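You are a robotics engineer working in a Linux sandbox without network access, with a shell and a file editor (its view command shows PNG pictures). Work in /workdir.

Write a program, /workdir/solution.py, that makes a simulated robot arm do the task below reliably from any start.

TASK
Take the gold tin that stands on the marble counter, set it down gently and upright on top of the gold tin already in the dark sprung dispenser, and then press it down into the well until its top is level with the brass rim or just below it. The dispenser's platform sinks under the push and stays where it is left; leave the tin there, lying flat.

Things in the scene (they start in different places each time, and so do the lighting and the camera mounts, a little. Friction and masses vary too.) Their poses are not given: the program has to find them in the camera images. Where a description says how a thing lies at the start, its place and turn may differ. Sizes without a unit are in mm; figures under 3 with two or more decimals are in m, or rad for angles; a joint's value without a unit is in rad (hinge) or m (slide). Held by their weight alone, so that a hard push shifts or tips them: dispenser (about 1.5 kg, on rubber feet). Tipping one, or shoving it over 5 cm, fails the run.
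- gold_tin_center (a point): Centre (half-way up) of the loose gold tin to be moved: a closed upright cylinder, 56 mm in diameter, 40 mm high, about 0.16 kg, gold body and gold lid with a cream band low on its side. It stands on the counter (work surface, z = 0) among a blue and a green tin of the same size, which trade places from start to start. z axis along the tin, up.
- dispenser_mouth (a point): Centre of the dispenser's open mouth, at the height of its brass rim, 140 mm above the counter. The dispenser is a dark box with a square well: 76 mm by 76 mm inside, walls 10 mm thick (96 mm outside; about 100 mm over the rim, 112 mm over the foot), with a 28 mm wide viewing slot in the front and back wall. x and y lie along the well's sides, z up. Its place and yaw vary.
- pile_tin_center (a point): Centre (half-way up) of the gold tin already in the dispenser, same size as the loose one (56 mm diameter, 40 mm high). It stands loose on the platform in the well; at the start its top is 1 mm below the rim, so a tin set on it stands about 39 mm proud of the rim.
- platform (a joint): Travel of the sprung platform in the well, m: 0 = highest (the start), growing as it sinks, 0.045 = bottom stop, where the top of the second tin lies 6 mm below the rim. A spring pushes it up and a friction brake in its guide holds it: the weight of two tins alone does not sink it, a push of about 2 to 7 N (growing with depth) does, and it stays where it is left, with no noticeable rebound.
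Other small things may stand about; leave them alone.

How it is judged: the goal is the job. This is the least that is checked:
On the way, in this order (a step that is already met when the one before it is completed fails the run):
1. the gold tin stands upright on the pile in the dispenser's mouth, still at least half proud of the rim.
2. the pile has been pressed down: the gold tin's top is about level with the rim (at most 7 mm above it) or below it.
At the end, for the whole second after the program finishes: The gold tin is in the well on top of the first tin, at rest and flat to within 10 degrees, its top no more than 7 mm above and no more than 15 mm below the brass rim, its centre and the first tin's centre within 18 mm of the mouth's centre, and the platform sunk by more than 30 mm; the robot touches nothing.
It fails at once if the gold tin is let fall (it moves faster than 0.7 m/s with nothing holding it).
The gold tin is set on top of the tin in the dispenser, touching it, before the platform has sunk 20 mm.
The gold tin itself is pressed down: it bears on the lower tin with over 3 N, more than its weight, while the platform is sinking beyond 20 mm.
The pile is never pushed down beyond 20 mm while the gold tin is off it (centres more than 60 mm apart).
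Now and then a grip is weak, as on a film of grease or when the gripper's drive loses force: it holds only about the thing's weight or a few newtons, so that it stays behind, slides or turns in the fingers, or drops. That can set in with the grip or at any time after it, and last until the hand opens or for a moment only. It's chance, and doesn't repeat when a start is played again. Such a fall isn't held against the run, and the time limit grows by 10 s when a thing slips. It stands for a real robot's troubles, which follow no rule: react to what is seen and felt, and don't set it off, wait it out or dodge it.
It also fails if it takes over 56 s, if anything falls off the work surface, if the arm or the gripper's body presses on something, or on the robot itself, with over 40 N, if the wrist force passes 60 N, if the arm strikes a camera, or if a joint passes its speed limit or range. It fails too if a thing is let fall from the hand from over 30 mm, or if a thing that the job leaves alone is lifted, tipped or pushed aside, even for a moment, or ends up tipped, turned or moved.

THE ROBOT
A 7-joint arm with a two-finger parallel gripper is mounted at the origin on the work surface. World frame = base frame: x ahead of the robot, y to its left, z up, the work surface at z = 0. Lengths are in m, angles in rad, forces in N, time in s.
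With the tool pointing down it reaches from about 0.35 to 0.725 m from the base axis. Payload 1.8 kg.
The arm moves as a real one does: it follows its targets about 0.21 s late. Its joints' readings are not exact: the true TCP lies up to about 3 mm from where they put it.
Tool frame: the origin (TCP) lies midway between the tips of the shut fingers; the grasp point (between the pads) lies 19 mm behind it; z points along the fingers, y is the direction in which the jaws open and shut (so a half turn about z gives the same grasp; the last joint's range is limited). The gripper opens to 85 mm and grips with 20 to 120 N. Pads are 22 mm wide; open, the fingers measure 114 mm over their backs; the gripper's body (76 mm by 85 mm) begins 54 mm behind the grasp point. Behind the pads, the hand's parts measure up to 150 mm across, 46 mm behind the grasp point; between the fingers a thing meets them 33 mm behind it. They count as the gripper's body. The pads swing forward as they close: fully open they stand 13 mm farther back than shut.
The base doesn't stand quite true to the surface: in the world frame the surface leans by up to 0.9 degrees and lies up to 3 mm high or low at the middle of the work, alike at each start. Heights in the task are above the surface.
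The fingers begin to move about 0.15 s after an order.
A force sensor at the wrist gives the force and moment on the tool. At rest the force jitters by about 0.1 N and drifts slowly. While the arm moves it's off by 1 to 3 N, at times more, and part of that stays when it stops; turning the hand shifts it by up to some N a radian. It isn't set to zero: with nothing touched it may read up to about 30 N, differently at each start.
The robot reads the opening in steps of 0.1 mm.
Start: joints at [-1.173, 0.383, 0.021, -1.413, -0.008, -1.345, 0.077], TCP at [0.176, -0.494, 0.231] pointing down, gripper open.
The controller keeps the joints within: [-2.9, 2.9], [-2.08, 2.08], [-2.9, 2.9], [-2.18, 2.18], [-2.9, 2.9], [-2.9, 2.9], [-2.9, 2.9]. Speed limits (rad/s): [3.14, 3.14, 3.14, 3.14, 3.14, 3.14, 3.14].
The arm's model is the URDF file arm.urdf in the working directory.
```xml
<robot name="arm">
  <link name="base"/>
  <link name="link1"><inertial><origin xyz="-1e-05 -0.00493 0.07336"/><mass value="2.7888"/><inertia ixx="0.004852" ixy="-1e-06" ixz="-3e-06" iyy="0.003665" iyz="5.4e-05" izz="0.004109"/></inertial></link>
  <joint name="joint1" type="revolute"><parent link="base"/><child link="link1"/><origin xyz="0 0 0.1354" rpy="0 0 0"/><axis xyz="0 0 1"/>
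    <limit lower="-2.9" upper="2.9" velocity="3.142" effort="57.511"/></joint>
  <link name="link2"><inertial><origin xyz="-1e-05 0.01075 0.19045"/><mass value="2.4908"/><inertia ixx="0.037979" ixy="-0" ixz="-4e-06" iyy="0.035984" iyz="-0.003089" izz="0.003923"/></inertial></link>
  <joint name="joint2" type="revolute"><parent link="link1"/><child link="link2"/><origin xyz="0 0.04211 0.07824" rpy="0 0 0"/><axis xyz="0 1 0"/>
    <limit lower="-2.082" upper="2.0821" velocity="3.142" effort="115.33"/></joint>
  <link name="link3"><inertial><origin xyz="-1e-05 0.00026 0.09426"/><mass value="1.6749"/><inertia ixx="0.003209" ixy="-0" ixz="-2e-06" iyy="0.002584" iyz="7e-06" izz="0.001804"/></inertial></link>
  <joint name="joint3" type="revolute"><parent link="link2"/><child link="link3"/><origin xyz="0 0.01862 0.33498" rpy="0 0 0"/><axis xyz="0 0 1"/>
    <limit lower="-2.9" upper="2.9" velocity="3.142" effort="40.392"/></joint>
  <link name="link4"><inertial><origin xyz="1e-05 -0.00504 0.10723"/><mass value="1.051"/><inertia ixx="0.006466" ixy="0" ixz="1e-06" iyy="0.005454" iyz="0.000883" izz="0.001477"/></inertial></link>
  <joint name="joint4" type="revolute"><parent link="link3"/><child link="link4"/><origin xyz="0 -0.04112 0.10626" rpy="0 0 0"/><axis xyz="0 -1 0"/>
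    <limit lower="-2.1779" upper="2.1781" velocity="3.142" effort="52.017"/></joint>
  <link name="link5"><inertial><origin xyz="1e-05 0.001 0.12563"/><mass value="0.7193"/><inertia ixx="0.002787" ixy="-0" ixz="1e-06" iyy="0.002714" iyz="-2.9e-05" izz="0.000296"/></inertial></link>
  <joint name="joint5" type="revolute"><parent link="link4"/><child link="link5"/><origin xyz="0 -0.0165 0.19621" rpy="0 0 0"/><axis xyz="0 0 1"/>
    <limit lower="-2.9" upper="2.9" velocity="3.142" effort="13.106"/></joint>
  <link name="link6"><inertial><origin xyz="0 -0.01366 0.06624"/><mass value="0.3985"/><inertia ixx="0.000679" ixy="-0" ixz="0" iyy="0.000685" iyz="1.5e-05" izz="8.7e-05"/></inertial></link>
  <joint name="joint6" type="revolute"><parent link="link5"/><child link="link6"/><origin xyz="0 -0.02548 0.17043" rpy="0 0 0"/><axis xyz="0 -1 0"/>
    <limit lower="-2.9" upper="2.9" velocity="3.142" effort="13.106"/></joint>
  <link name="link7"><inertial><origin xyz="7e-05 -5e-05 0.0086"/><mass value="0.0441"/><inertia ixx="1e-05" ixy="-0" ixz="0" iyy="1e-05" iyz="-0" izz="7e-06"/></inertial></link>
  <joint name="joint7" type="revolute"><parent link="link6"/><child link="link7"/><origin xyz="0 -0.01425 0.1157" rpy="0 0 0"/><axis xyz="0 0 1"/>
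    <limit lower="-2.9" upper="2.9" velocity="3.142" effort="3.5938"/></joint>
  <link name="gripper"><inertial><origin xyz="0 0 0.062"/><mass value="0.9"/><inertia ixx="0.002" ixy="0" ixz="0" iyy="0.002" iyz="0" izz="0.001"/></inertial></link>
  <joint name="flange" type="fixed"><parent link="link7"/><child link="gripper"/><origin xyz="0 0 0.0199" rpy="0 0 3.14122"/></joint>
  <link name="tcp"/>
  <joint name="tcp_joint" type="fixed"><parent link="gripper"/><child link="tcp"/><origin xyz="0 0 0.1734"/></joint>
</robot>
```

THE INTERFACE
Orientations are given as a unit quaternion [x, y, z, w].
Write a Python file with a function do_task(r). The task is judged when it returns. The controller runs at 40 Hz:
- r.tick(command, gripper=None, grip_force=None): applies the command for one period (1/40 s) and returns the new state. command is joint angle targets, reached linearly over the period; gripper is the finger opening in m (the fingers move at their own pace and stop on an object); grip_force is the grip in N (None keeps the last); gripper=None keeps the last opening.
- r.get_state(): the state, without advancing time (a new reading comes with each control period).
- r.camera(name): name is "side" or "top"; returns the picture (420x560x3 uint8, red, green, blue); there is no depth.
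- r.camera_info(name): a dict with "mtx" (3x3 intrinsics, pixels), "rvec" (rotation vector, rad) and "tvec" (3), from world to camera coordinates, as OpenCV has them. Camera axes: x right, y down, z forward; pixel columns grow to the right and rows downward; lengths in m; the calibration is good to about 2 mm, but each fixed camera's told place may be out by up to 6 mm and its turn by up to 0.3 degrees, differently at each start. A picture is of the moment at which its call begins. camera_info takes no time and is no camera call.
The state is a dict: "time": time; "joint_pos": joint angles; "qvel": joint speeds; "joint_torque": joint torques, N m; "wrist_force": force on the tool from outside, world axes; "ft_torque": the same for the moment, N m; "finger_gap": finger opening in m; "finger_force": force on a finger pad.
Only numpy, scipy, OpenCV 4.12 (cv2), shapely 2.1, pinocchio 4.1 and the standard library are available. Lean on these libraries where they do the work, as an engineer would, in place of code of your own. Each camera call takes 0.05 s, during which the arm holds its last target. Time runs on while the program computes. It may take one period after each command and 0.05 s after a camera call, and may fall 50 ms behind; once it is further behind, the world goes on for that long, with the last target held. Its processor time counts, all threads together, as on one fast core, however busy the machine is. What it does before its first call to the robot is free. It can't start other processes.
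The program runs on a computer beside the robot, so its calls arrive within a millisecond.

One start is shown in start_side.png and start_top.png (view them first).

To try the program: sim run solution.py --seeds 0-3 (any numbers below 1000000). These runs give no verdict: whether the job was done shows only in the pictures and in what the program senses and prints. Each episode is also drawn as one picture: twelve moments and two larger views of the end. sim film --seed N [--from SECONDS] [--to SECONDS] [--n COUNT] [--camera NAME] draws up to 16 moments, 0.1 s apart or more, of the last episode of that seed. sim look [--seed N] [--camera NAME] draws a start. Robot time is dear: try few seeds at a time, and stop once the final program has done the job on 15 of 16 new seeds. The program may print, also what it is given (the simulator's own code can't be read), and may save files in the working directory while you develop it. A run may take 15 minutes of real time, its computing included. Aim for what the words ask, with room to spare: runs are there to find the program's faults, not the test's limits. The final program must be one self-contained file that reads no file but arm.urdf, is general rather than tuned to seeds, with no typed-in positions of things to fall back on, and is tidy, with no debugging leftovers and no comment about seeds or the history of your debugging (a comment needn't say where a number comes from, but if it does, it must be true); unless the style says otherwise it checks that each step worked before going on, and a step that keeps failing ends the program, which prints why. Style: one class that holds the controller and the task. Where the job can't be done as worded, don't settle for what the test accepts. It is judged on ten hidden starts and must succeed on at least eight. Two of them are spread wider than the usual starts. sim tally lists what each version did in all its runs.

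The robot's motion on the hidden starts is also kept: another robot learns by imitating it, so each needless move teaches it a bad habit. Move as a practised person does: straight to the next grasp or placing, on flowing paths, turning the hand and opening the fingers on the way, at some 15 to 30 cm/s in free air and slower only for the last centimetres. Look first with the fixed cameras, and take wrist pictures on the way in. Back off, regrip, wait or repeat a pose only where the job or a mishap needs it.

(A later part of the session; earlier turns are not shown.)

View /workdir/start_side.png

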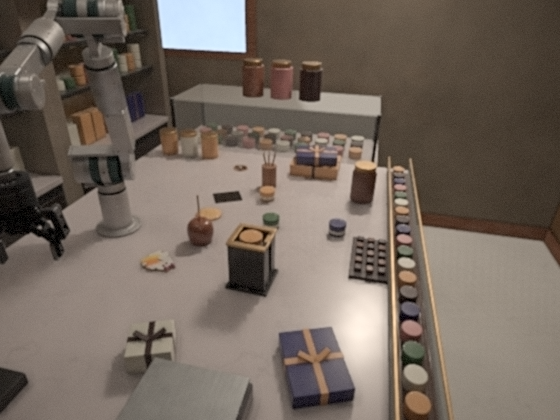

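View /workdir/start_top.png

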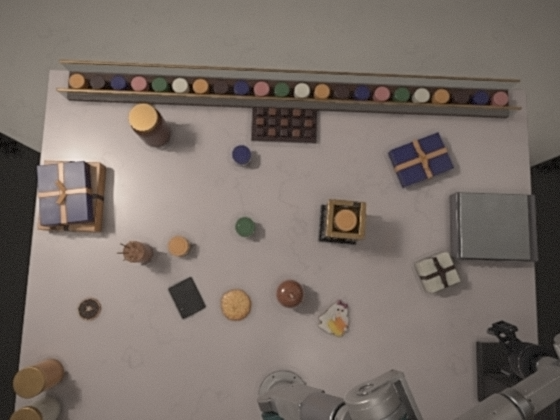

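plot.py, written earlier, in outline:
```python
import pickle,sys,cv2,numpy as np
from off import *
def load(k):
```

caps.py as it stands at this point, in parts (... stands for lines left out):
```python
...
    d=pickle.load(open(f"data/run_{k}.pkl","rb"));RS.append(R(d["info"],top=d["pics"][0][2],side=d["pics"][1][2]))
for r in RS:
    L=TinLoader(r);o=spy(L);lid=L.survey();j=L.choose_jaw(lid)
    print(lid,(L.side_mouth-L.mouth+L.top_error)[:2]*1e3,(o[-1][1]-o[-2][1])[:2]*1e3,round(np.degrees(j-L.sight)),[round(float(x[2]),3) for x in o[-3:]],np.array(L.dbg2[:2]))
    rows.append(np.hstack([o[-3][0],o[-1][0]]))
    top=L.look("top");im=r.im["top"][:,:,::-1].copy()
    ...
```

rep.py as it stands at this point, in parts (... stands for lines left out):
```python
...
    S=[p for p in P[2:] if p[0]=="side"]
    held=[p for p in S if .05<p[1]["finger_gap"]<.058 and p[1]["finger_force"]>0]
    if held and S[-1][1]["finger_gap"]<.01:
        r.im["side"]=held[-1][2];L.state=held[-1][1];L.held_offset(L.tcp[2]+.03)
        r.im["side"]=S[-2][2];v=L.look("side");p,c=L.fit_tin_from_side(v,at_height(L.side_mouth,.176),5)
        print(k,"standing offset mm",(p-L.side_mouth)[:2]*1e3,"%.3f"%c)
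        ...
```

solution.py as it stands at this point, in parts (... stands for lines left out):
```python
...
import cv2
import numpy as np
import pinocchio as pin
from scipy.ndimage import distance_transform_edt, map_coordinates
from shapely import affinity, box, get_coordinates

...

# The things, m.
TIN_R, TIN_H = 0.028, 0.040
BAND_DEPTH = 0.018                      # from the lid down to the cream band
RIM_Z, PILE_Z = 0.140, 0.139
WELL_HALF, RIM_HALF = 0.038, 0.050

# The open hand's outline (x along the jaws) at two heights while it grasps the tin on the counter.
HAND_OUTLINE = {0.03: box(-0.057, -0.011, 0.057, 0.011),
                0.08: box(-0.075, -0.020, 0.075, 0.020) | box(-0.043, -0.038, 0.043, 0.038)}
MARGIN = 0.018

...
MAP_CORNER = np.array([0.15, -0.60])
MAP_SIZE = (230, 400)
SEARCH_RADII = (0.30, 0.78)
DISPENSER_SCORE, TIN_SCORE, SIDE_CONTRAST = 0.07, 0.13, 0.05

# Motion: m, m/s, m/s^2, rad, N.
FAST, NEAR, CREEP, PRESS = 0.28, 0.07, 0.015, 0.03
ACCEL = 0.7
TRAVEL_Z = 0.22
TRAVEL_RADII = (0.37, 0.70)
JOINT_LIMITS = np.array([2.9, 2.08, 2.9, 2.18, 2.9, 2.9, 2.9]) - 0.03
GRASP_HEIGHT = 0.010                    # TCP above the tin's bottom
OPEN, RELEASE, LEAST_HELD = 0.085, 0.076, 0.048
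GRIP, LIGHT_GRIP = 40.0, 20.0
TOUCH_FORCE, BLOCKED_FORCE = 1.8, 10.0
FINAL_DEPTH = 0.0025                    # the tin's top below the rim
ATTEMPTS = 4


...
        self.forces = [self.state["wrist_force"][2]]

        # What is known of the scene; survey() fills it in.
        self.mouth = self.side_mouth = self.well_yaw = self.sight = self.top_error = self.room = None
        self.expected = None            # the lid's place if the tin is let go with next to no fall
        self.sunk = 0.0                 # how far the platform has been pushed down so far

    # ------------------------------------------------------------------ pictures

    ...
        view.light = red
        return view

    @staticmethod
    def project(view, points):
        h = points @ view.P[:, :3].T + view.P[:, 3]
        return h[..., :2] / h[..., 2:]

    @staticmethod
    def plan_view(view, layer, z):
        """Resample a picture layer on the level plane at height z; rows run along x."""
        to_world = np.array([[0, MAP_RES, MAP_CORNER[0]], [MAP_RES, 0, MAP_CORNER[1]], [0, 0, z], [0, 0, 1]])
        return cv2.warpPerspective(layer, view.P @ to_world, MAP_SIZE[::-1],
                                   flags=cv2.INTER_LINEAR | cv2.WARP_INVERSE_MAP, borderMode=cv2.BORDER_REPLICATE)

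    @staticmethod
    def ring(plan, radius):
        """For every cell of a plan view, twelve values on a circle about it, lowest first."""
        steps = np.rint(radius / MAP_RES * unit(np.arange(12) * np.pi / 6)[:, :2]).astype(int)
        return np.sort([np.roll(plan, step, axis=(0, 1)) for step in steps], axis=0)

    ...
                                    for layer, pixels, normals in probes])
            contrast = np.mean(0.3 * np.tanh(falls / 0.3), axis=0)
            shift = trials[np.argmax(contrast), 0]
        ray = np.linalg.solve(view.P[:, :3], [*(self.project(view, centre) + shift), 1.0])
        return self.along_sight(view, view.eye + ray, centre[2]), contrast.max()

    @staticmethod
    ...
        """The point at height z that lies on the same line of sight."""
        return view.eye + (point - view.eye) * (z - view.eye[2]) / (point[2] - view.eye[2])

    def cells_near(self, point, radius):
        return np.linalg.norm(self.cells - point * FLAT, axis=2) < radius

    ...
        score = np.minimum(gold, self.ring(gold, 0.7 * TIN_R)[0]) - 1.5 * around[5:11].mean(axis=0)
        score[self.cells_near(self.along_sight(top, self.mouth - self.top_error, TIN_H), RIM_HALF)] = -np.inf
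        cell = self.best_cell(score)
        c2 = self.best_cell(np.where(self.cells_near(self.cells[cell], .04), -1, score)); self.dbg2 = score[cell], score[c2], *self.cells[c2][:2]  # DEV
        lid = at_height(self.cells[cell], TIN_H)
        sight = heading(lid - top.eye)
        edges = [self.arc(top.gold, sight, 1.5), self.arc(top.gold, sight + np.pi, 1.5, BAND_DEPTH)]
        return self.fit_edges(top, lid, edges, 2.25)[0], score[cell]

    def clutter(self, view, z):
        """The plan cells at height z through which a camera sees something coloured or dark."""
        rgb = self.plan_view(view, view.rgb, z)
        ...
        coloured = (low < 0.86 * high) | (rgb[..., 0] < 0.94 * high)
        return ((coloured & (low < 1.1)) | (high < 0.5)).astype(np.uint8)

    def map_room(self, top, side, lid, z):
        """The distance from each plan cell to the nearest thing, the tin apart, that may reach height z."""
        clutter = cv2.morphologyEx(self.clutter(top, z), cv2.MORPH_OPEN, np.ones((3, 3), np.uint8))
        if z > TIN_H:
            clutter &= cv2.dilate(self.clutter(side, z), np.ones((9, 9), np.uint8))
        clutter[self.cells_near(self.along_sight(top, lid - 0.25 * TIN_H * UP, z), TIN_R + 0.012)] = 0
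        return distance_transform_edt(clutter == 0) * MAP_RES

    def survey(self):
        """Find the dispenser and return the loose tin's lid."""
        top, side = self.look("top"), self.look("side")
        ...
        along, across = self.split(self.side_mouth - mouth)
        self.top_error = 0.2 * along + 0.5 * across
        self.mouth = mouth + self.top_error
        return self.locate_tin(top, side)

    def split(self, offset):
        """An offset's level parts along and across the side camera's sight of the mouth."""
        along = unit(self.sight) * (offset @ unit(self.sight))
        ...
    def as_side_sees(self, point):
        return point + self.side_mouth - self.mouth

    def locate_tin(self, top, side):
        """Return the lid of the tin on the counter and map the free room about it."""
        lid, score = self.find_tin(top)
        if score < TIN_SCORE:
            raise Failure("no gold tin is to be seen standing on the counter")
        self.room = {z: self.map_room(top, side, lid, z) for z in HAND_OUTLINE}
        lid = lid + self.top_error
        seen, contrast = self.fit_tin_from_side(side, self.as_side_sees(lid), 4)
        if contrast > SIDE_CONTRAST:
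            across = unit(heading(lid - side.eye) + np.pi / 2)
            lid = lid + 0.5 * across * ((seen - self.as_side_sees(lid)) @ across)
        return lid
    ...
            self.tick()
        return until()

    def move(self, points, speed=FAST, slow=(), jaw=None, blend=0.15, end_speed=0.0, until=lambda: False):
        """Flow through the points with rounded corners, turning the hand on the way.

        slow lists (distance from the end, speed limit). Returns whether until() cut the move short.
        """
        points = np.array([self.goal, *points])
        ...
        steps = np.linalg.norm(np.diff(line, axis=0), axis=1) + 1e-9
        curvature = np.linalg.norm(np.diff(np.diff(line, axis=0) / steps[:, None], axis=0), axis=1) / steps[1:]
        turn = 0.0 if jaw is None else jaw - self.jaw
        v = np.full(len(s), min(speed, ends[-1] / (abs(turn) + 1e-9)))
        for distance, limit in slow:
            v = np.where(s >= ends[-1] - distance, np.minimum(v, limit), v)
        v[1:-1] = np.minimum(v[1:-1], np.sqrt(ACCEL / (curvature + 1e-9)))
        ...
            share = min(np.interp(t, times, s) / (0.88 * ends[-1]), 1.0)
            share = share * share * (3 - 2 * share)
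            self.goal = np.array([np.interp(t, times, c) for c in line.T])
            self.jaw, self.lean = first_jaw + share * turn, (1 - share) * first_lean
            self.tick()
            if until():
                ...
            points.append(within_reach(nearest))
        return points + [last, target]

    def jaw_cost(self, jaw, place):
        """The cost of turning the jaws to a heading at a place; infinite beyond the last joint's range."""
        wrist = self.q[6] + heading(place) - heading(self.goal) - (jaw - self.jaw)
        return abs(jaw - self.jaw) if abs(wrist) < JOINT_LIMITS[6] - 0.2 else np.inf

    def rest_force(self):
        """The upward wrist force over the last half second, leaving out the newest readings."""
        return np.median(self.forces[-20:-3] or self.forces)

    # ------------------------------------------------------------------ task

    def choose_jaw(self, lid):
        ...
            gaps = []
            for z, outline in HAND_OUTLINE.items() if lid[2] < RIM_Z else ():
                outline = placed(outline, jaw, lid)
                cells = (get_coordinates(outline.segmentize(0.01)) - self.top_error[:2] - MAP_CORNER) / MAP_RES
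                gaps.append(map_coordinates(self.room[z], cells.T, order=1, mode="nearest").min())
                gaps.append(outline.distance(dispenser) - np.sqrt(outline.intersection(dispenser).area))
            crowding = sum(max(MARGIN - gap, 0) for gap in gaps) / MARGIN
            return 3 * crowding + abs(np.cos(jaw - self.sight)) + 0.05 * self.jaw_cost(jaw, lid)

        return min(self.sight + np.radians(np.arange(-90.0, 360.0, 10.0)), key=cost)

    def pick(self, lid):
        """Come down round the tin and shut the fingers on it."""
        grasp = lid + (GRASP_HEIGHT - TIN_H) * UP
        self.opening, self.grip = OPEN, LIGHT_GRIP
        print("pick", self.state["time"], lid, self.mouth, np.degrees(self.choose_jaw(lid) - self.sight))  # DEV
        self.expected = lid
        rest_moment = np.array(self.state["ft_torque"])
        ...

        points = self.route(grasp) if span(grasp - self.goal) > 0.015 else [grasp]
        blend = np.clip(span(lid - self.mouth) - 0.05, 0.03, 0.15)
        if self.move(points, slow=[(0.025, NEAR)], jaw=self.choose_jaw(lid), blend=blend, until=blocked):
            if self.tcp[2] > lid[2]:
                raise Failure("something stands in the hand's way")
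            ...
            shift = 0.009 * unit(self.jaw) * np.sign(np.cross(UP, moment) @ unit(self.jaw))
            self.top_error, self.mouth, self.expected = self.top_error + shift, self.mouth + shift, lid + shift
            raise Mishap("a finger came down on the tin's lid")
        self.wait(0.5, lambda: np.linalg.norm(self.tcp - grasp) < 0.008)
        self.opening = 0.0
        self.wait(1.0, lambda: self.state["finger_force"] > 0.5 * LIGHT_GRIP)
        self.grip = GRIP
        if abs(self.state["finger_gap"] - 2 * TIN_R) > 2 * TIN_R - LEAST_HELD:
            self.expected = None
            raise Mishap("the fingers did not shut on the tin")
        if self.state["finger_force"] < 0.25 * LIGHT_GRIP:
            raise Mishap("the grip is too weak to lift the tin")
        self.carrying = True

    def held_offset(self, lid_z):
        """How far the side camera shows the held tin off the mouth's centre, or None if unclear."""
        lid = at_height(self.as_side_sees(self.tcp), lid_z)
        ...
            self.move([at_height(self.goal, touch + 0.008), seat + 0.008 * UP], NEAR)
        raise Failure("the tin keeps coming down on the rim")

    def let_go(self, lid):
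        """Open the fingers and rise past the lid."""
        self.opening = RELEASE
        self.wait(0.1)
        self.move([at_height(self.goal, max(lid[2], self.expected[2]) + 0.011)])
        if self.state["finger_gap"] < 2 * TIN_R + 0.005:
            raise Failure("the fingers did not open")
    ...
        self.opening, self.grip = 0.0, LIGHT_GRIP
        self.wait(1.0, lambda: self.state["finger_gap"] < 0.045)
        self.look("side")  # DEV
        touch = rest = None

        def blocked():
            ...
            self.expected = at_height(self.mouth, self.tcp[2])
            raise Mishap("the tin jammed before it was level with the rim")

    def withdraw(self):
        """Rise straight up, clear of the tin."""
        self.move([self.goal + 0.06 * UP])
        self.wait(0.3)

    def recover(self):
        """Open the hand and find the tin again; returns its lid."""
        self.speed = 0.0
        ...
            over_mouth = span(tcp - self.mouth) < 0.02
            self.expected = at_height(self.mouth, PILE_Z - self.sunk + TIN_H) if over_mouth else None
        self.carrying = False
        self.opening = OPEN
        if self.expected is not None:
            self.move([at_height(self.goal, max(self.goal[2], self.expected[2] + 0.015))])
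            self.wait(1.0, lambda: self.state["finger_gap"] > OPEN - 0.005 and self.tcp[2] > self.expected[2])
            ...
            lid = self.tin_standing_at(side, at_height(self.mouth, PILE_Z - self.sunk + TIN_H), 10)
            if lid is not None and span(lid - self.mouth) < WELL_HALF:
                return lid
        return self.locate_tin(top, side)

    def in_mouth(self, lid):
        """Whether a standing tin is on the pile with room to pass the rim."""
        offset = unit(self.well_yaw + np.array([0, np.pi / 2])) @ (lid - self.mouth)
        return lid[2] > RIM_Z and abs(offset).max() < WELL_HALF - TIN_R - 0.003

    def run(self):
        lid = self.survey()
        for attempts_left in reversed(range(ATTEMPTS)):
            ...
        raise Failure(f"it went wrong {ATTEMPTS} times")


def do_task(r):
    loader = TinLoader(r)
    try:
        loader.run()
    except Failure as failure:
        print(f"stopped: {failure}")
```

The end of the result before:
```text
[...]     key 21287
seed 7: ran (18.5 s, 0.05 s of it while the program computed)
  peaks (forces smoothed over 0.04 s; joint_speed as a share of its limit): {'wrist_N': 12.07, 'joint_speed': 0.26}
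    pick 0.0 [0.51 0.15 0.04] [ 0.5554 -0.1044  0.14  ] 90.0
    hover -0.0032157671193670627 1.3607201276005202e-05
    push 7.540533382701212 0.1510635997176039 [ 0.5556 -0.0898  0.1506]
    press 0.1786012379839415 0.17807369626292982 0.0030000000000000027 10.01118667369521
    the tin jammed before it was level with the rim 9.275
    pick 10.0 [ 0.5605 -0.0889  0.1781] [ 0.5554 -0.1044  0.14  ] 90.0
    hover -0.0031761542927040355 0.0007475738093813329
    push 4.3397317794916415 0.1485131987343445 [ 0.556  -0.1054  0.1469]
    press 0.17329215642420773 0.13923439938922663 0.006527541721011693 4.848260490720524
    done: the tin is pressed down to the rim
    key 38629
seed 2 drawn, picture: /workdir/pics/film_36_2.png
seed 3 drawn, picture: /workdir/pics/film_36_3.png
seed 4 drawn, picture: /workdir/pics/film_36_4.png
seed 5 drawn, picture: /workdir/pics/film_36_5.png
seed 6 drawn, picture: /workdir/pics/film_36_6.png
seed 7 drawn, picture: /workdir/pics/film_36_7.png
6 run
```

```bash
cd /workdir; sim film --seed 3 --from 5.2 --to 8.2 --n 12; python - <<'E'
from plot import *
rows=[]
for k,c in ((18937,[.575,.065,.03]),(42566,[.40,-.091,.03]),(44637,[.54,-.09,.16])):
    d=load(k);P=d["pics"];i=[i for i,p in enumerate(P) if p[0]=="top"][1]
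    r=R(d["info"],top=P[i][2],side=P[i+1][2]);L=TinLoader(r);row=[crop(L,L.look(n),np.array(c),8,24) for n in("top","side")]
    for j in(i+2,-1):r.im["side"]=P[j][2];row.append(crop(L,L.look("side"),L.pose(P[j][1]["joint_pos"]).translation-(.04 if j<0 else 0)*UP,8,24))
    rows.append(np.hstack(row))
cv2.imwrite("pics/a.png",np.vstack(rows))
E
```

View /workdir/pics/a.png

View /workdir/pics/film_36_3.png

```text
picture: /workdir/pics/part_1_3.png
```

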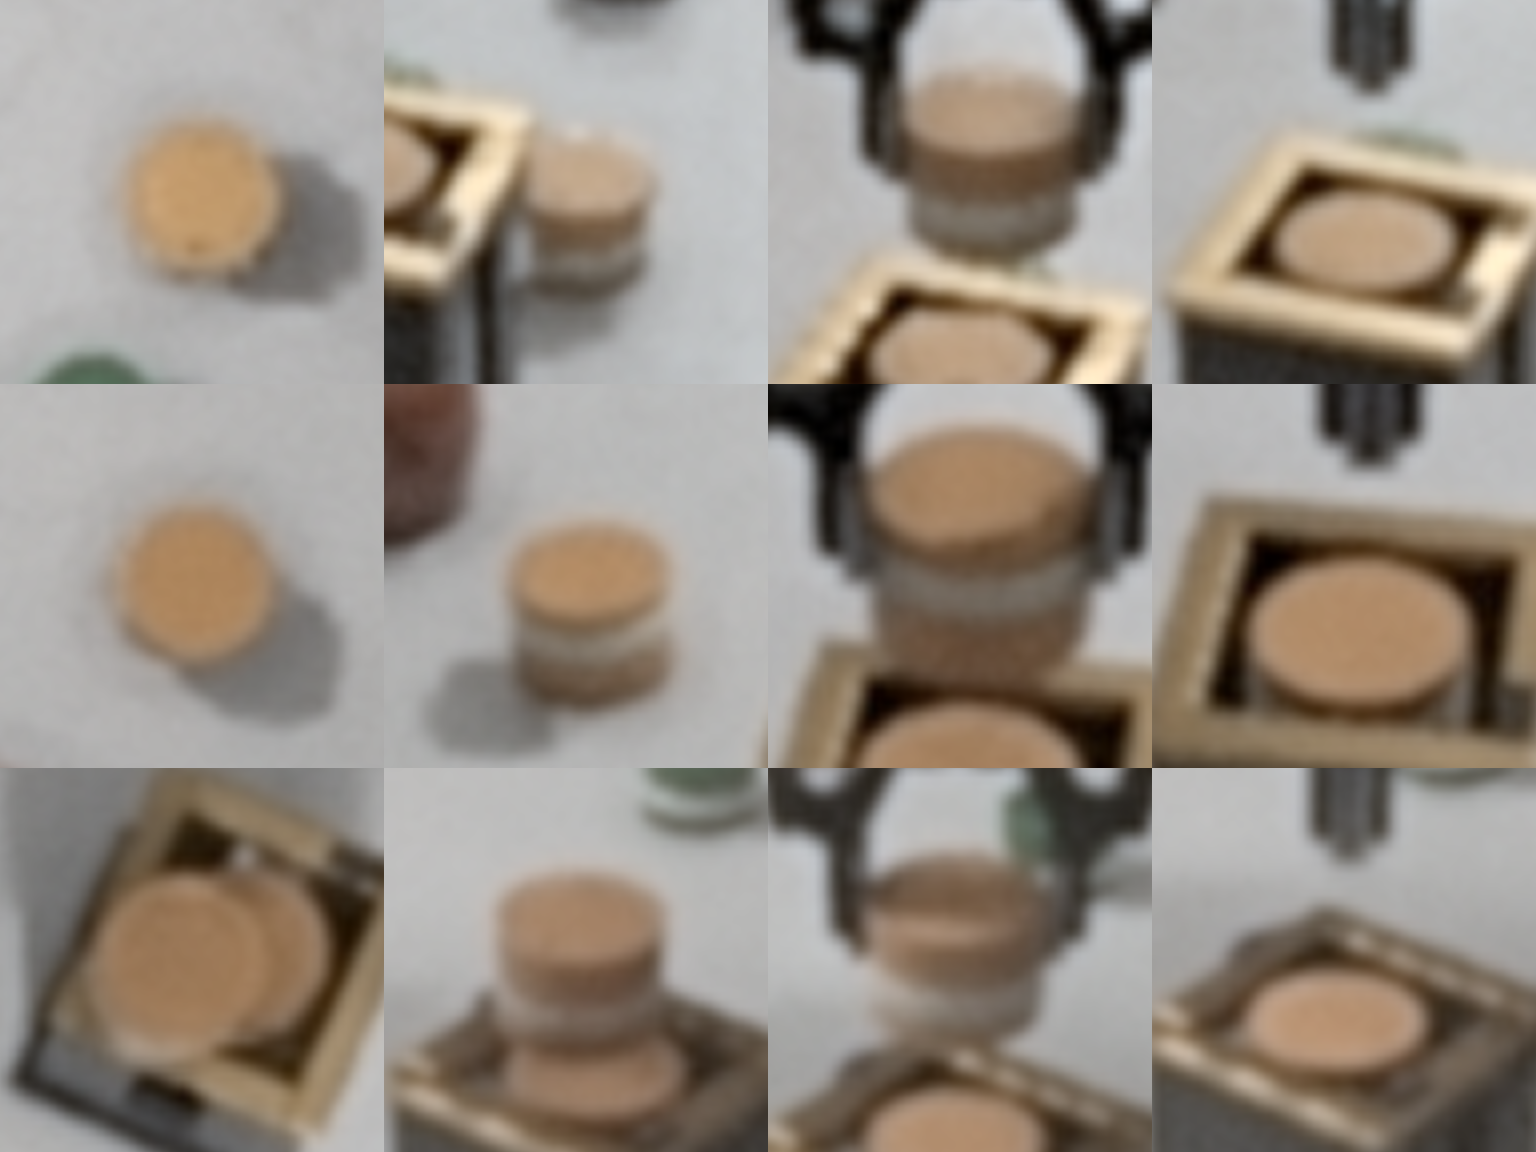

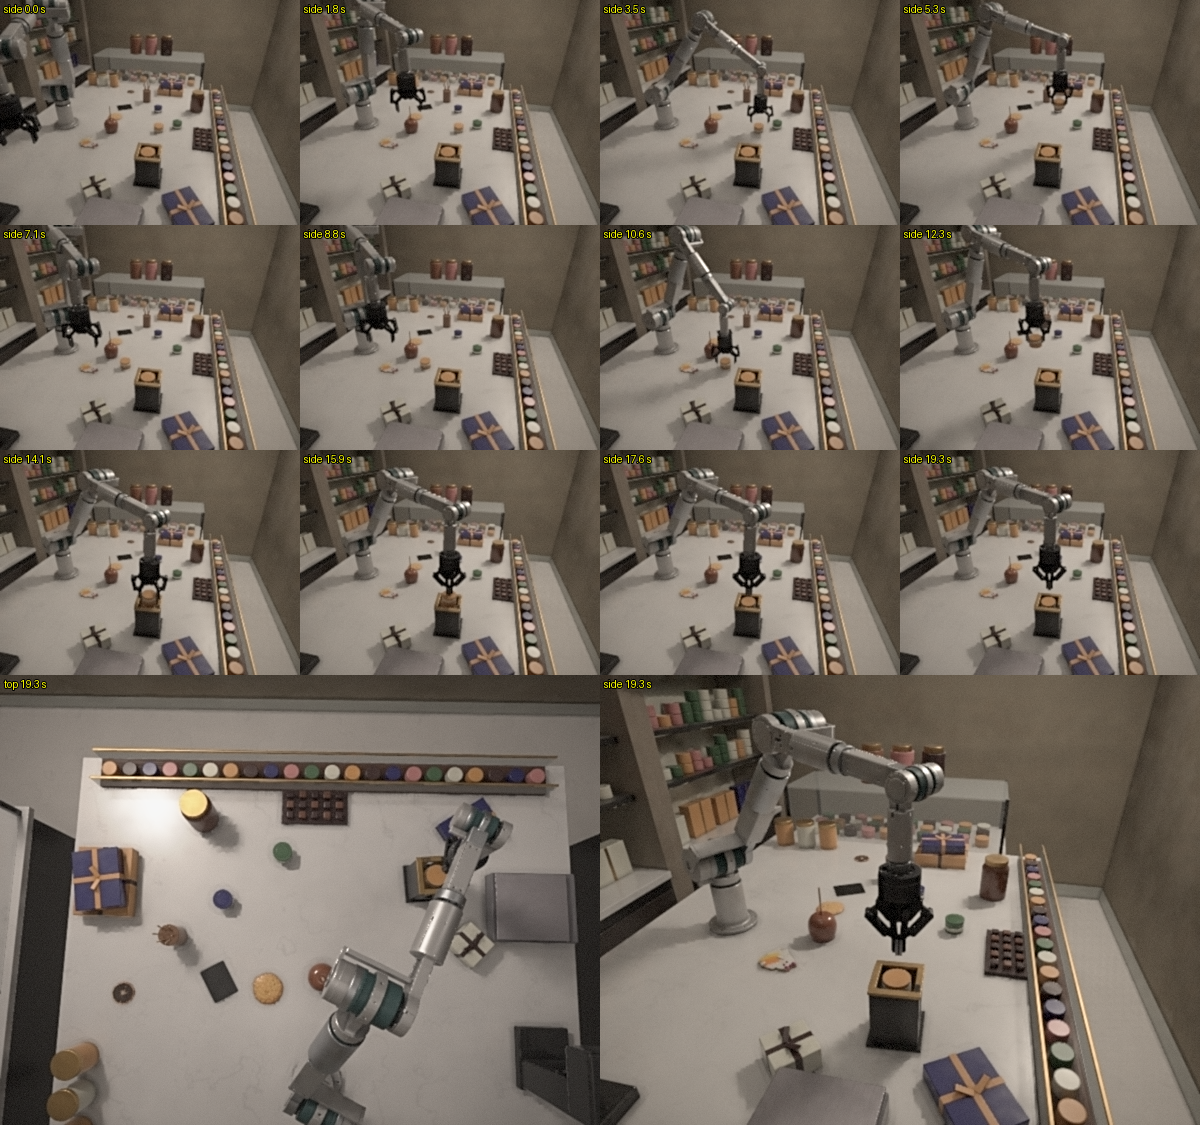

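```bash
cd /workdir; cp solution.py v1.py; python - <<'E'
s=open("solution.py").read()
def rep(a,b,n=1):
    global s
    assert s.count(a)>=1,a
    s=s.replace(a,b)
def between(a,b,new):
    global s
    i=s.index(a);j=s.index(b,i);s=s[:i]+new+s[j:]

rep("BAND_DEPTH = 0.018                      # from the lid down to the cream band","BAND_DEPTH, BAND_END = 0.018, 0.033     # the cream band, from the lid")
rep("DISPENSER_SCORE, TIN_SCORE, SIDE_CONTRAST = 0.07, 0.13, 0.05","DISPENSER_SCORE, TIN_SCORE, SIDE_CONTRAST, LIKENESS = 0.07, 0.12, 0.05, 0.7")
rep("TOUCH_FORCE, BLOCKED_FORCE = 1.8, 10.0","TOUCH_FORCE, RIGID_FORCE, BLOCKED_FORCE = 1.8, 6.3, 10.0")
rep("ACCEL = 0.7\n","ACCEL, TURN_RATE, LEAN_RATE = 0.7, 1.0, 0.7\n")
rep("self.top_error = self.room = None","self.top_error = None\n        self.room = self.scenery = None")
rep("""        self.sunk = 0.0                 # how far the platform has been pushed down so far
""","""        self.sunk = 0.0                 # how far setting the tin down has sunk the platform
        self.pile_knocked = False       # the platform may have sunk by more than that
        self.may_be_inverted = False    # the tin has fallen, and its band has not been seen since
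""")
rep("    def clutter(self, view, z):",'''    def match_tin(self, view, layer, centre, axis, reach):
        """Match a drawing of the tin, its lid facing along axis; returns the likeness and the centre."""
        zoom, half = 3, 20
        corner = self.project(view, centre) - half
        drawing = np.zeros((2 * half * zoom,) * 2, np.float32)
        angles = np.linspace(0, 2 * np.pi, 24)
        circle = TIN_R * np.c_[np.cos(angles), np.sin(angles)] @ null_space(axis[None]).T
        parts = [(0, BAND_DEPTH, 1.0), (BAND_DEPTH, BAND_END, 0.3), (BAND_END, TIN_H, 1.0)]
        for *depths, gold in parts[::-1] if axis @ (view.eye - centre) > 0 else parts:
            points = np.concatenate([centre + circle + (TIN_H / 2 - depth) * axis for depth in depths])
            pixels = np.rint((self.project(view, points) - corner) * zoom).astype(np.int32)
            cv2.fillConvexPoly(drawing, cv2.convexHull(pixels), gold)
        to_picture = np.c_[np.eye(2) / zoom, corner - reach]
        window = cv2.warpAffine(layer, to_picture, (2 * (half + reach) * zoom,) * 2,
                                flags=cv2.INTER_LINEAR | cv2.WARP_INVERSE_MAP)
        x, y, w, h = np.add(cv2.boundingRect(np.uint8(drawing > 0)), np.array([-2, -2, 4, 4]) * zoom).clip(0)
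        drawing = cv2.GaussianBlur(drawing, (0, 0), zoom)[y:y + h, x:x + w]
        window = window[y:y + h + 2 * reach * zoom, x:x + w + 2 * reach * zoom]
        _, likeness, _, shift = cv2.minMaxLoc(cv2.matchTemplate(window, drawing, cv2.TM_CCOEFF_NORMED))
        return likeness, self.under_pixel(view, corner + half - reach + np.array(shift) / zoom, centre[2])

    def find_fallen_tin(self, top):
        """The centre and axis of the gold thing that is new on the counter, or (None, None)."""
        new = np.maximum(top.gold - self.scenery, 0)
        amount = cv2.blur(self.plan_view(top, new, TIN_R), (15, 15))
        amount[self.cells_near(self.along_sight(top, self.mouth - self.top_error, TIN_R), RIM_HALF + 0.01)] = 0
        cell = self.best_cell(amount)
        poses = [(TIN_H / 2, UP)] + [(TIN_R, axis) for axis in unit(np.radians(np.arange(0.0, 360.0, 10.0)))]
        (likeness, centre), axis = max(((self.match_tin(top, new, at_height(self.cells[cell], z), axis, 5), axis)
                                        for z, axis in poses), key=lambda pair: pair[0][0])
        print("fallen", likeness, amount[cell], centre, axis)  # DEV
        return (centre, axis) if likeness > LIKENESS and amount[cell] > TIN_SCORE else (None, None)

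    def is_inverted(self, side, lid):
        """Whether the band of a standing tin is nearer its top than its bottom."""
        centre = self.as_side_sees(lid) - TIN_H / 2 * UP
        upright, inverted = (self.match_tin(side, side.hue, centre, axis, 4)[0] for axis in (UP, -UP))
        print("upright/inverted", upright, inverted)  # DEV
        return inverted > upright

    def clutter(self, view, z):''')
rep('''        ray = np.linalg.solve(view.P[:, :3], [*(self.project(view, centre) + shift), 1.0])
        return self.along_sight(view, view.eye + ray, centre[2]), contrast.max()''','''        return self.under_pixel(view, self.project(view, centre) + shift, centre[2]), contrast.max()''')
between("    @staticmethod\n    def along_sight","    def cells_near","")
rep("    @staticmethod\n    def plan_view",'''    @staticmethod
    def under_pixel(view, pixel, z):
        """The point at height z that shows at a pixel."""
        ray = np.linalg.solve(view.P[:, :3], [*pixel, 1.0])
        return view.eye + ray * (z - view.eye[2]) / ray[2]

    def along_sight(self, view, point, z):
        """The point at height z on the same line of sight."""
        return self.under_pixel(view, self.project(view, point), z)

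    @staticmethod
    def plan_view''')
rep("from scipy.ndimage","from scipy.linalg import null_space\nfrom scipy.ndimage")
rep("        return self.locate_tin(top, side)\n\n    def split",'''        lid, score = self.find_tin(top)
        if score < TIN_SCORE:
            raise Failure("no gold tin is to be seen on the counter")
        self.scenery = cv2.dilate(np.maximum(top.gold, 0), np.ones((2, 2)))
        cv2.circle(self.scenery, self.project(top, lid).astype(int).tolist(), 15, 0, cv2.FILLED)
        return self.locate_tin(top, side, lid)

    def split''')
between("    def locate_tin","        self.room = {",'''    def locate_tin(self, top, side, lid):
        """Map the free room about a tin seen from the top, and place its lid with both cameras."""
''')
rep('''        c2 = self.best_cell(np.where(self.cells_near(self.cells[cell], .04), -1, score)); self.dbg2 = score[cell], score[c2], *self.cells[c2][:2]  # DEV
''','')
rep("    def split(self",'''    def room_at(self, z, points):
        """The free distance about points (x, y, ...) at one of the hand's heights."""
        cells = (points[..., :2] - self.top_error[:2] - MAP_CORNER) / MAP_RES
        return map_coordinates(self.room[z], np.moveaxis(cells, -1, 0), order=1, mode="nearest")

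    def split(self''')
rep('''                cells = (get_coordinates(outline.segmentize(0.01)) - self.top_error[:2] - MAP_CORNER) / MAP_RES
                gaps.append(map_coordinates(self.room[z], cells.T, order=1, mode="nearest").min())
''','''                gaps.append(self.room_at(z, get_coordinates(outline.segmentize(0.01))).min())
''')
rep('''HAND_OUTLINE = {0.03: box(-0.057, -0.011, 0.057, 0.011),
                0.08: box''','''FINGER_Z, BODY_Z = 0.03, 0.08
HAND_OUTLINE = {FINGER_Z: box(-0.057, -0.011, 0.057, 0.011),
                BODY_Z: box''')
rep('''            clutter &= cv2.dilate(self.clutter(side, z), np.ones((9, 9), np.uint8))
''','''            rgb = self.plan_view(top, top.rgb, z)
            other_tins = np.uint8(rgb[..., 0] < 0.9 * rgb.max(axis=2))
            clutter &= cv2.dilate(self.clutter(side, z), np.ones((9, 9))) & ~cv2.dilate(other_tins, np.ones((7, 7)))
''')
# motion
rep("jaw=None, blend=0.15, end_speed=0.0, until=lambda: False):","jaw=None, pitch=0.0, blend=0.15, end_speed=0.0,\n             until=lambda: False):")
rep("slow lists (distance from the end, speed limit). Returns whether until() cut the move short.","slow lists (distance from the end, speed limit); pitch is the tool's final lean about the\n        jaws' line. Returns whether until() cut the move short.")
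rep("        v = np.full(len(s), min(speed, ends[-1] / (abs(turn) + 1e-9)))\n","""        tilt = pitch * unit(self.jaw + turn) - self.lean
        least_time = max(abs(turn) / TURN_RATE, np.linalg.norm(tilt) / LEAN_RATE, DT)
        v = np.full(len(s), min(speed, ends[-1] / least_time))
""")
rep("(1 - share) * first_lean","first_lean + share * tilt")
between("    def jaw_cost","    def rest_force",'''    def jaw_cost(self, jaw, place):
        """The cost of turning the jaws to a heading at a place; infinite beyond the last joint's range."""
        wrist = self.q[6] + heading(place) - heading(self.goal) - (jaw - self.jaw)
        return abs(jaw - self.jaw) if abs(wrist) < JOINT_LIMITS[6] - 0.2 else np.inf

    def nearest_jaw(self, jaw, place):
        """Of the headings that put the jaws on the same line, the handiest."""
        return min(jaw + np.arange(-3, 4) * np.pi, key=lambda option: self.jaw_cost(option, place))

''')
rep("    def pick(self, lid):\n        \"\"\"Come down round the tin and shut the fingers on it.\"\"\"","    def pick(self, lid, jaw):\n        \"\"\"Come down round the tin and grip it.\"\"\"")
rep("jaw=self.choose_jaw(lid), blend","jaw=jaw, blend")
rep("np.degrees(self.choose_jaw(lid) - self.sight)","np.degrees(jaw - self.sight)")
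rep("        self.opening, self.grip = OPEN, LIGHT_GRIP\n","        self.opening = OPEN\n")
rep('''        self.wait(0.5, lambda: np.linalg.norm(self.tcp - grasp) < 0.008)
        self.opening = 0.0
''','''        self.wait(0.5, lambda: np.linalg.norm(self.tcp - grasp) < 0.008)
        self.close()

    def close(self):
        """Shut the fingers lightly, so that they centre the tin without jamming it down, then grip."""
        self.opening, self.grip = 0.0, LIGHT_GRIP
''')
between("    def held_offset","    def let_go",'''    def held_offset(self, side, lid):
        """How far off the mouth's centre the side camera shows the held tin, or None if unclear."""
        seen, contrast = self.fit_tin_from_side(side, self.as_side_sees(lid), 9, held=True)
        return (seen - self.side_mouth) * FLAT if contrast > SIDE_CONTRAST else None

    def carry(self):
        """Bring the tin in over the mouth; returns the TCP at which it should meet the pile."""
        seat = at_height(self.mouth, PILE_Z - self.sunk + GRASP_HEIGHT)
        turned = abs(np.cos(self.jaw - self.sight))
        self.move(self.route(seat + 0.025 * UP), jaw=self.nearest_jaw(self.sight + np.pi / 2, seat), end_speed=NEAR)
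        lid, side = self.tcp + (TIN_H - GRASP_HEIGHT) * UP, self.look("side")
        if self.may_be_inverted and self.is_inverted(side, lid):
            self.stand_up(-UP)
            raise Mishap("the tin was upside down and has been turned over")
        self.may_be_inverted = False
        offset = self.held_offset(side, lid)
        if offset is None:
            return seat
        along, across = self.split(offset - (lid - self.mouth))
        print("hover", along @ unit(self.sight), across @ unit(self.sight + np.pi / 2))  # DEV
        # Along the sight the picture is the poorer guide, unless the jaws have moved the tin that way.
        return seat - across - 0.6 * turned * along * min(1.0, 0.010 / (span(along) + 1e-9))

    def lower(self, seat, pitch=0.0):
        """Lower the tin until it bears on something; returns the push and the TCP's height at first touch."""
        heights = [self.tcp[2]]

        def touching():
            heights.append(self.tcp[2])
            return min(self.forces[-2:]) - self.rest_force() > TOUCH_FORCE

        while self.move([at_height(seat, min(seat[2] + 0.006, self.goal[2])), seat - 0.014 * UP],
                        NEAR, slow=[(0.020, CREEP)], pitch=pitch, until=touching):
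            rest, touch = self.rest_force(), np.mean(heights[-3:-1])
            self.goal = at_height(self.goal, touch - 0.003)
            self.wait(0.225)
            push = np.mean(self.forces[-3:]) - rest
            if push > 0.6 * TOUCH_FORCE:
                return push, touch
        self.expected = None
        raise Mishap("the tin met nothing on its way down")

    def set_down(self, seat):
        """Stand the tin on the pile, which yields where the rim would not; returns the place of its lid."""
        for _ in range(3):
            push, touch = self.lower(seat)
            print("push", push, touch, self.tcp)  # DEV
            if push < RIGID_FORCE or touch - self.tcp[2] > 0.0012:
                self.sunk += touch - self.goal[2]
                self.carrying = False
                return at_height(self.goal, PILE_Z - self.sunk + TIN_H)
            offset = self.held_offset(self.look("side"), at_height(self.goal, RIM_Z + TIN_H))
            if offset is None:
                break
            print("the tin came down on the rim: shifting it")
            seat = at_height(self.goal - offset, touch)
            self.move([at_height(self.goal, touch + 0.008), seat + 0.008 * UP], NEAR)
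        raise Failure("the tin cannot be brought clear of the rim")

''')
rep("max(lid[2], self.expected[2]) + 0.011","lid[2] + 0.013")
between("        touch = rest = None","    def withdraw",'''        rest = rim = None

        def blocked():
            return rim is not None and self.forces[-1] - rest > BLOCKED_FORCE

        def done():
            nonlocal rest, rim
            if rim is not None:
                return blocked() or self.goal[2] <= rim - FINAL_DEPTH
            rest = self.rest_force()
            if self.state["finger_force"] > 0.5 or min(self.forces[-2:]) - rest > 1.5 * TOUCH_FORCE:
                proud = PILE_Z - self.sunk + TIN_H - RIM_Z
                rim = RIM_Z if self.pile_knocked else self.tcp[2] + 0.5 * PRESS * DT - proud
                print("touch", self.tcp[2], rim)  # DEV
            return self.goal[2] < RIM_Z + 0.008

        self.move([at_height(lid, RIM_Z - 0.015)], PRESS, until=done)
        if rim is None:
            self.expected = None
            raise Mishap("the fingers found no tin on the pile")
        if not blocked():
            self.goal = at_height(self.goal, rim - FINAL_DEPTH)
            self.wait(0.6, lambda: blocked() or self.tcp[2] < self.goal[2] + 0.001)
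        level = self.tcp[2]
        print("press", level, self.sunk, self.forces[-1] - rest)  # DEV
        self.goal = at_height(self.goal, level)
        # Stopping short of the felt rim is no fault if it was the platform's bottom stop.
        if level > max(rim, RIM_Z) or level > RIM_Z + 0.005:
            self.sunk, self.expected = 0.0, at_height(self.mouth, level)
            raise Mishap("the tin is not down to the rim")

''')
between("    def recover","    def in_mouth",'''    # ------------------------------------------------------------------ mishaps

    def free_spot(self):
        """A place on the counter where the hand can lean to either side of the line from the base."""
        spots = self.cells[::4, ::4].reshape(-1, 3)
        radii = np.linalg.norm(spots, axis=1)
        spots = spots[(radii > 0.46) & (radii < 0.62) & (abs(spots[:, 1]) < 0.35)]
        sideways = unit(heading(spots.T) + np.pi / 2)
        lines = {reach: spots + np.linspace(-reach, reach, 9)[:, None, None] * sideways for reach in (0.04, 0.16)}
        spare = np.min([self.room_at(FINGER_Z, lines[0.04]) - 0.07, self.room_at(BODY_Z, lines[0.16]) - 0.085,
                        np.linalg.norm(lines[0.16] - self.mouth * FLAT, axis=2) - 0.15], axis=(0, 1))
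        best = np.argmax(np.minimum(spare, 0.02) - 0.01 * np.linalg.norm(spots - self.goal * FLAT, axis=1))
        if spare[best] < 0:
            raise Failure("there is no room to stand the tin up again")
        return spots[best]

    def stand_up(self, axis):
        """Put the held tin, its lid facing along axis, on a free spot and turn it upright by quarter turns."""
        sign = np.copysign(1.0, axis @ np.cross(unit(self.jaw), UP))
        heights = [TIN_H / 2, TIN_R, TIN_H / 2] if axis[2] < 0 else [TIN_R, TIN_H / 2]
        spot, lean = self.free_spot(), sign * np.pi / 4
        print("spot", spot)  # DEV
        self.expected = None

        def hand(height, pitch):
            """The TCP that holds the tin's centre at this height over the spot."""
            return at_height(spot, height) - pin.exp3(pitch * unit(self.jaw)) @ UP * (TIN_H / 2 - GRASP_HEIGHT)

        def put_down(seat, pitch):
            _, touch = self.lower(seat, pitch)
            self.goal, self.opening, self.carrying = at_height(self.goal, touch), 2 * TIN_R + 0.014, False
            self.wait(0.25)

        self.move(self.route(at_height(spot, GRASP_HEIGHT + 0.025)), jaw=self.nearest_jaw(heading(spot), spot))
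        put_down(at_height(spot, GRASP_HEIGHT), 0.0)
        for before, after in zip(heights, heights[1:]):
            self.move([hand(before, 0.0), hand(before, lean)], pitch=lean)
            self.wait(0.2)
            self.close()
            self.move([hand(0.05, lean)], pitch=lean)
            self.move([hand(0.05, -lean)], pitch=-lean)
            put_down(hand(after, -lean), -lean)
        self.opening = OPEN
        self.move([hand(0.09, -lean)], pitch=-lean)

    def tin_close_by(self):
        """Open the hand; returns the tin's lid if it has barely moved, or None if it must be sought."""
        tcp = self.tcp
        self.goal, self.speed, self.opening = at_height(self.goal, max(self.goal[2], tcp[2])), 0.0, OPEN
        if self.carrying and span(tcp - self.mouth) < 0.02:
            self.expected = at_height(self.mouth, PILE_Z - self.sunk + TIN_H)
        elif self.carrying and self.expected is not None and tcp[2] > self.expected[2] + 0.04:
            self.expected = None
        self.carrying = False
        if self.expected is None:
            return None
        self.move([at_height(self.goal, max(self.goal[2], self.expected[2] + 0.015))])
        self.wait(1.0, lambda: self.state["finger_gap"] > OPEN - 0.005 and self.tcp[2] > self.expected[2])
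        lid = self.tin_standing_at(self.look("side"), self.expected, 7)
        if lid is None or lid[2] > RIM_Z:
            return lid
        return self.expected if span(lid - self.expected) < 0.012 else None

    def seek_tin(self):
        """Swing out of the top camera's way and find the tin; returns the top of a standing tin's place, and its axis."""
        self.may_be_inverted = True
        self.move(self.route(0.42 * unit(heading(self.goal) - 0.9) + TRAVEL_Z * UP), blend=0.05)
        last = None
        for _ in range(12):
            self.wait(0.2)
            top, side = self.look("top"), self.look("side")
            centre, axis = self.find_fallen_tin(top)
            if centre is None:
                lid = self.tin_standing_at(side, at_height(self.mouth, PILE_Z - self.sunk + TIN_H), 10)
                if lid is not None and span(lid - self.mouth) < RIM_HALF:
                    return lid, UP
            elif axis[2] > 0:
                return self.locate_tin(top, side, self.fit_lid(top, at_height(centre, TIN_H))), axis
            elif last is not None and span(centre - last) < 0.002:
                self.map_room(top, side, centre)
                return at_height(centre + self.top_error, TIN_H), axis
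            last = centre
        raise Failure("the tin is not to be found at rest within reach")

''')
between("    def run(self)","def do_task",'''    # ------------------------------------------------------------------ the job

    def load(self, lid, axis):
        """Do what is left of the job for a tin whose lid faces along axis."""
        if axis[2] == 0:
            self.pick(lid, self.nearest_jaw(heading(axis) + np.pi / 2, lid))
            self.stand_up(axis)
            raise Mishap("the tin lay on its side and has been stood up")
        if self.in_mouth(lid) and not self.may_be_inverted:
            self.move([lid + 0.013 * UP])
        else:
            self.pick(lid, self.choose_jaw(lid))
            lid = self.set_down(self.carry())
            self.let_go(lid)
        self.press(lid)
        self.withdraw()
        self.look("side")  # DEV

    def run(self):
        lid, axis = self.survey(), UP
        for attempts_left in reversed(range(ATTEMPTS)):
            try:
                return self.load(lid, axis)
            except Mishap as mishap:
                print(mishap)
                print(self.state["time"])  # DEV
            if attempts_left:
                lid, axis = self.tin_close_by(), UP
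                if lid is None:
                    lid, axis = self.seek_tin()
                self.pile_knocked |= lid[2] > RIM_Z
        raise Failure(f"the tin is not loaded after {ATTEMPTS} attempts")


''')
rep("        loader.run()\n","        loader.run()\n        print(\"done: the tin is pressed down to the rim\")\n")
rep("ATTEMPTS = 4","ATTEMPTS = 5")
rep('''        lid = at_height(self.cells[cell], TIN_H)
        sight = heading(lid - top.eye)
''','''        return self.fit_lid(top, at_height(self.cells[cell], TIN_H)), score[cell]

    def fit_lid(self, top, lid):
        """Fit a standing tin's outline in the top picture."""
        sight = heading(lid - top.eye)
''')
rep("edges, 2.25)[0], score[cell]","edges, 2.25)[0]")
between("    def map_room","    def survey",'''    def map_room(self, top, side, tin):
        """Map, at the hand's heights, each plan cell's distance to the nearest thing other than the tin."""
        for z in HAND_OUTLINE:
            clutter = cv2.morphologyEx(self.clutter(top, z), cv2.MORPH_OPEN, np.ones((3, 3)))
            if z > TIN_H:
                rgb = self.plan_view(top, top.rgb, z)
                other_tins = cv2.dilate(np.uint8(rgb[..., 0] < 0.9 * rgb.max(axis=2)), np.ones((7, 7)))
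                clutter &= cv2.dilate(self.clutter(side, z), np.ones((9, 9))) & (other_tins == 0)
            clutter[self.cells_near(self.along_sight(top, at_height(tin, TIN_R), z), TIN_R + 0.013)] = 0
            self.room[z] = distance_transform_edt(clutter == 0) * MAP_RES

''')
rep("        self.room = {z: self.map_room(top, side, lid, z) for z in HAND_OUTLINE}\n","        self.map_room(top, side, lid)\n")
rep("self.room = self.scenery = None","self.scenery = None             # the top picture's gold without the loose tin\n        self.room = {}")
open("solution.py","w").write(s)
E
sed -i 's/,np.array(L.dbg2\[:2\]))/,L.free_spot()[:2])/' caps.py
sed -i 's/L.held_offset(L.tcp\[2\]+.03)/v=L.look("side");L.held_offset(v,L.tcp+.03*UP);L.is_inverted(v,L.tcp+.03*UP)/' rep.py
python caps.py;  python rep.py 31113 51306 53362 68867 32564 37280 18937 42566 44637 37061 21287 38629 3539
python - <<'E'
from plot import *
for k in (18937,42566,44637):
    d=load(k);P=d["pics"];i=[i for i,p in enumerate(P) if p[0]=="top"][1]
    r=R(d["info"],top=P[0][2],side=P[1][2]);L=TinLoader(r);L.survey();r.im["top"]=P[i][2];t=time.process_time();L.find_fallen_tin(L.look("top"));print(time.process_time()-t)
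E
```

```text
[0.5529 0.0473 0.04  ] [3.3525 0.3061] [ 2.641 -5.768] 90 [0.206, 0.129, 0.108] [0.462 0.024]
[0.6173 0.0747 0.04  ] [3.0542 2.1919] [0.3661 4.9855] 90 [0.236, 0.127, 0.09] [ 0.306 -0.348]
[0.4271 0.2539 0.04  ] [ 3.091  -0.0795] [ 3.3393 -1.177 ] 90 [0.186, 0.122, 0.107] [0.558 0.264]
[0.5654 0.1253 0.04  ] [ 2.4161 -0.866 ] [ 1.0673 -6.8712] 110 [0.14, 0.121, 0.072] [0.462 0.192]
[0.4418 0.3748 0.04  ] [8.4455 3.0198] [6.2599 5.1023] 80 [0.156, 0.108, 0.089] [0.426 0.228]
upright/inverted 0.19098545610904694 0.3819008469581604
31113 standing offset mm [4.745 0.438] 0.066
upright/inverted 0.553927481174469 0.7003039121627808
51306 standing offset mm [ 0.8622 -0.6459] 0.088
upright/inverted 0.7894442677497864 0.49822428822517395
53362 standing offset mm [1.3086 5.0773] 0.092
upright/inverted 0.841880738735199 0.6457369327545166
68867 standing offset mm [0.1565 4.0209] 0.086
upright/inverted 0.8340271711349487 0.6032456755638123
32564 standing offset mm [-0.6917 -4.4084] 0.078
upright/inverted 0.8303272724151611 0.5745717287063599
37280 standing offset mm [-1.5528  2.4108] 0.087
upright/inverted 0.7794570922851562 0.5643942952156067
18937 standing offset mm [ 1.2747 -0.4458] 0.082
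upright/inverted 0.5636119842529297 0.6412717700004578
42566 standing offset mm [-3.0482 13.9121] 0.055
upright/inverted 0.8234089016914368 0.6186197996139526
44637 standing offset mm [-0.7367 -0.199 ] 0.080
upright/inverted 0.6529364585876465 0.4717123806476593
37061 standing offset mm [-1.0273  1.7574] 0.078
upright/inverted 0.8599262833595276 0.6542795300483704
21287 standing offset mm [-0.9625  2.0973] 0.090
upright/inverted 0.8471004962921143 0.6205592751502991
38629 standing offset mm [ 1.5159 -4.3237] 0.077
upright/inverted 0.8060221672058105 0.6072594523429871
3539 standing offset mm [ 3.0714 -2.0239] 0.069
fallen 0.9655659198760986 0.38788372 [0.575 0.064 0.02 ] [0. 0. 1.]
0.22498467399999988
fallen 0.9703105688095093 0.37507924 [ 0.398 -0.092  0.02 ] [0. 0. 1.]
0.23767938900000019
fallen 0.5320740342140198 0.027138054 [ 0.5742 -0.075   0.028 ] [-0.342  -0.9397  0.    ]
0.20998184600000025
Traceback (most recent call last):
  File "/workdir/caps.py", line 9, in <module>
    print(lid,(L.side_mouth-L.mouth+L.top_error)[:2]*1e3,(o[-1][1]-o[-2][1])[:2]*1e3,round(np.degrees(j-L.sight)),[round(float(x[2]),3) for x in o[-3:]],L.free_spot()[:2])
                                                                                                                                                         ~~~~~~~~~~~^^
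  File "/workdir/solution.py", line 661, in free_spot
    raise Failure("there is no room to stand the tin up again")
solution.Failure: there is no room to stand the tin up again
```

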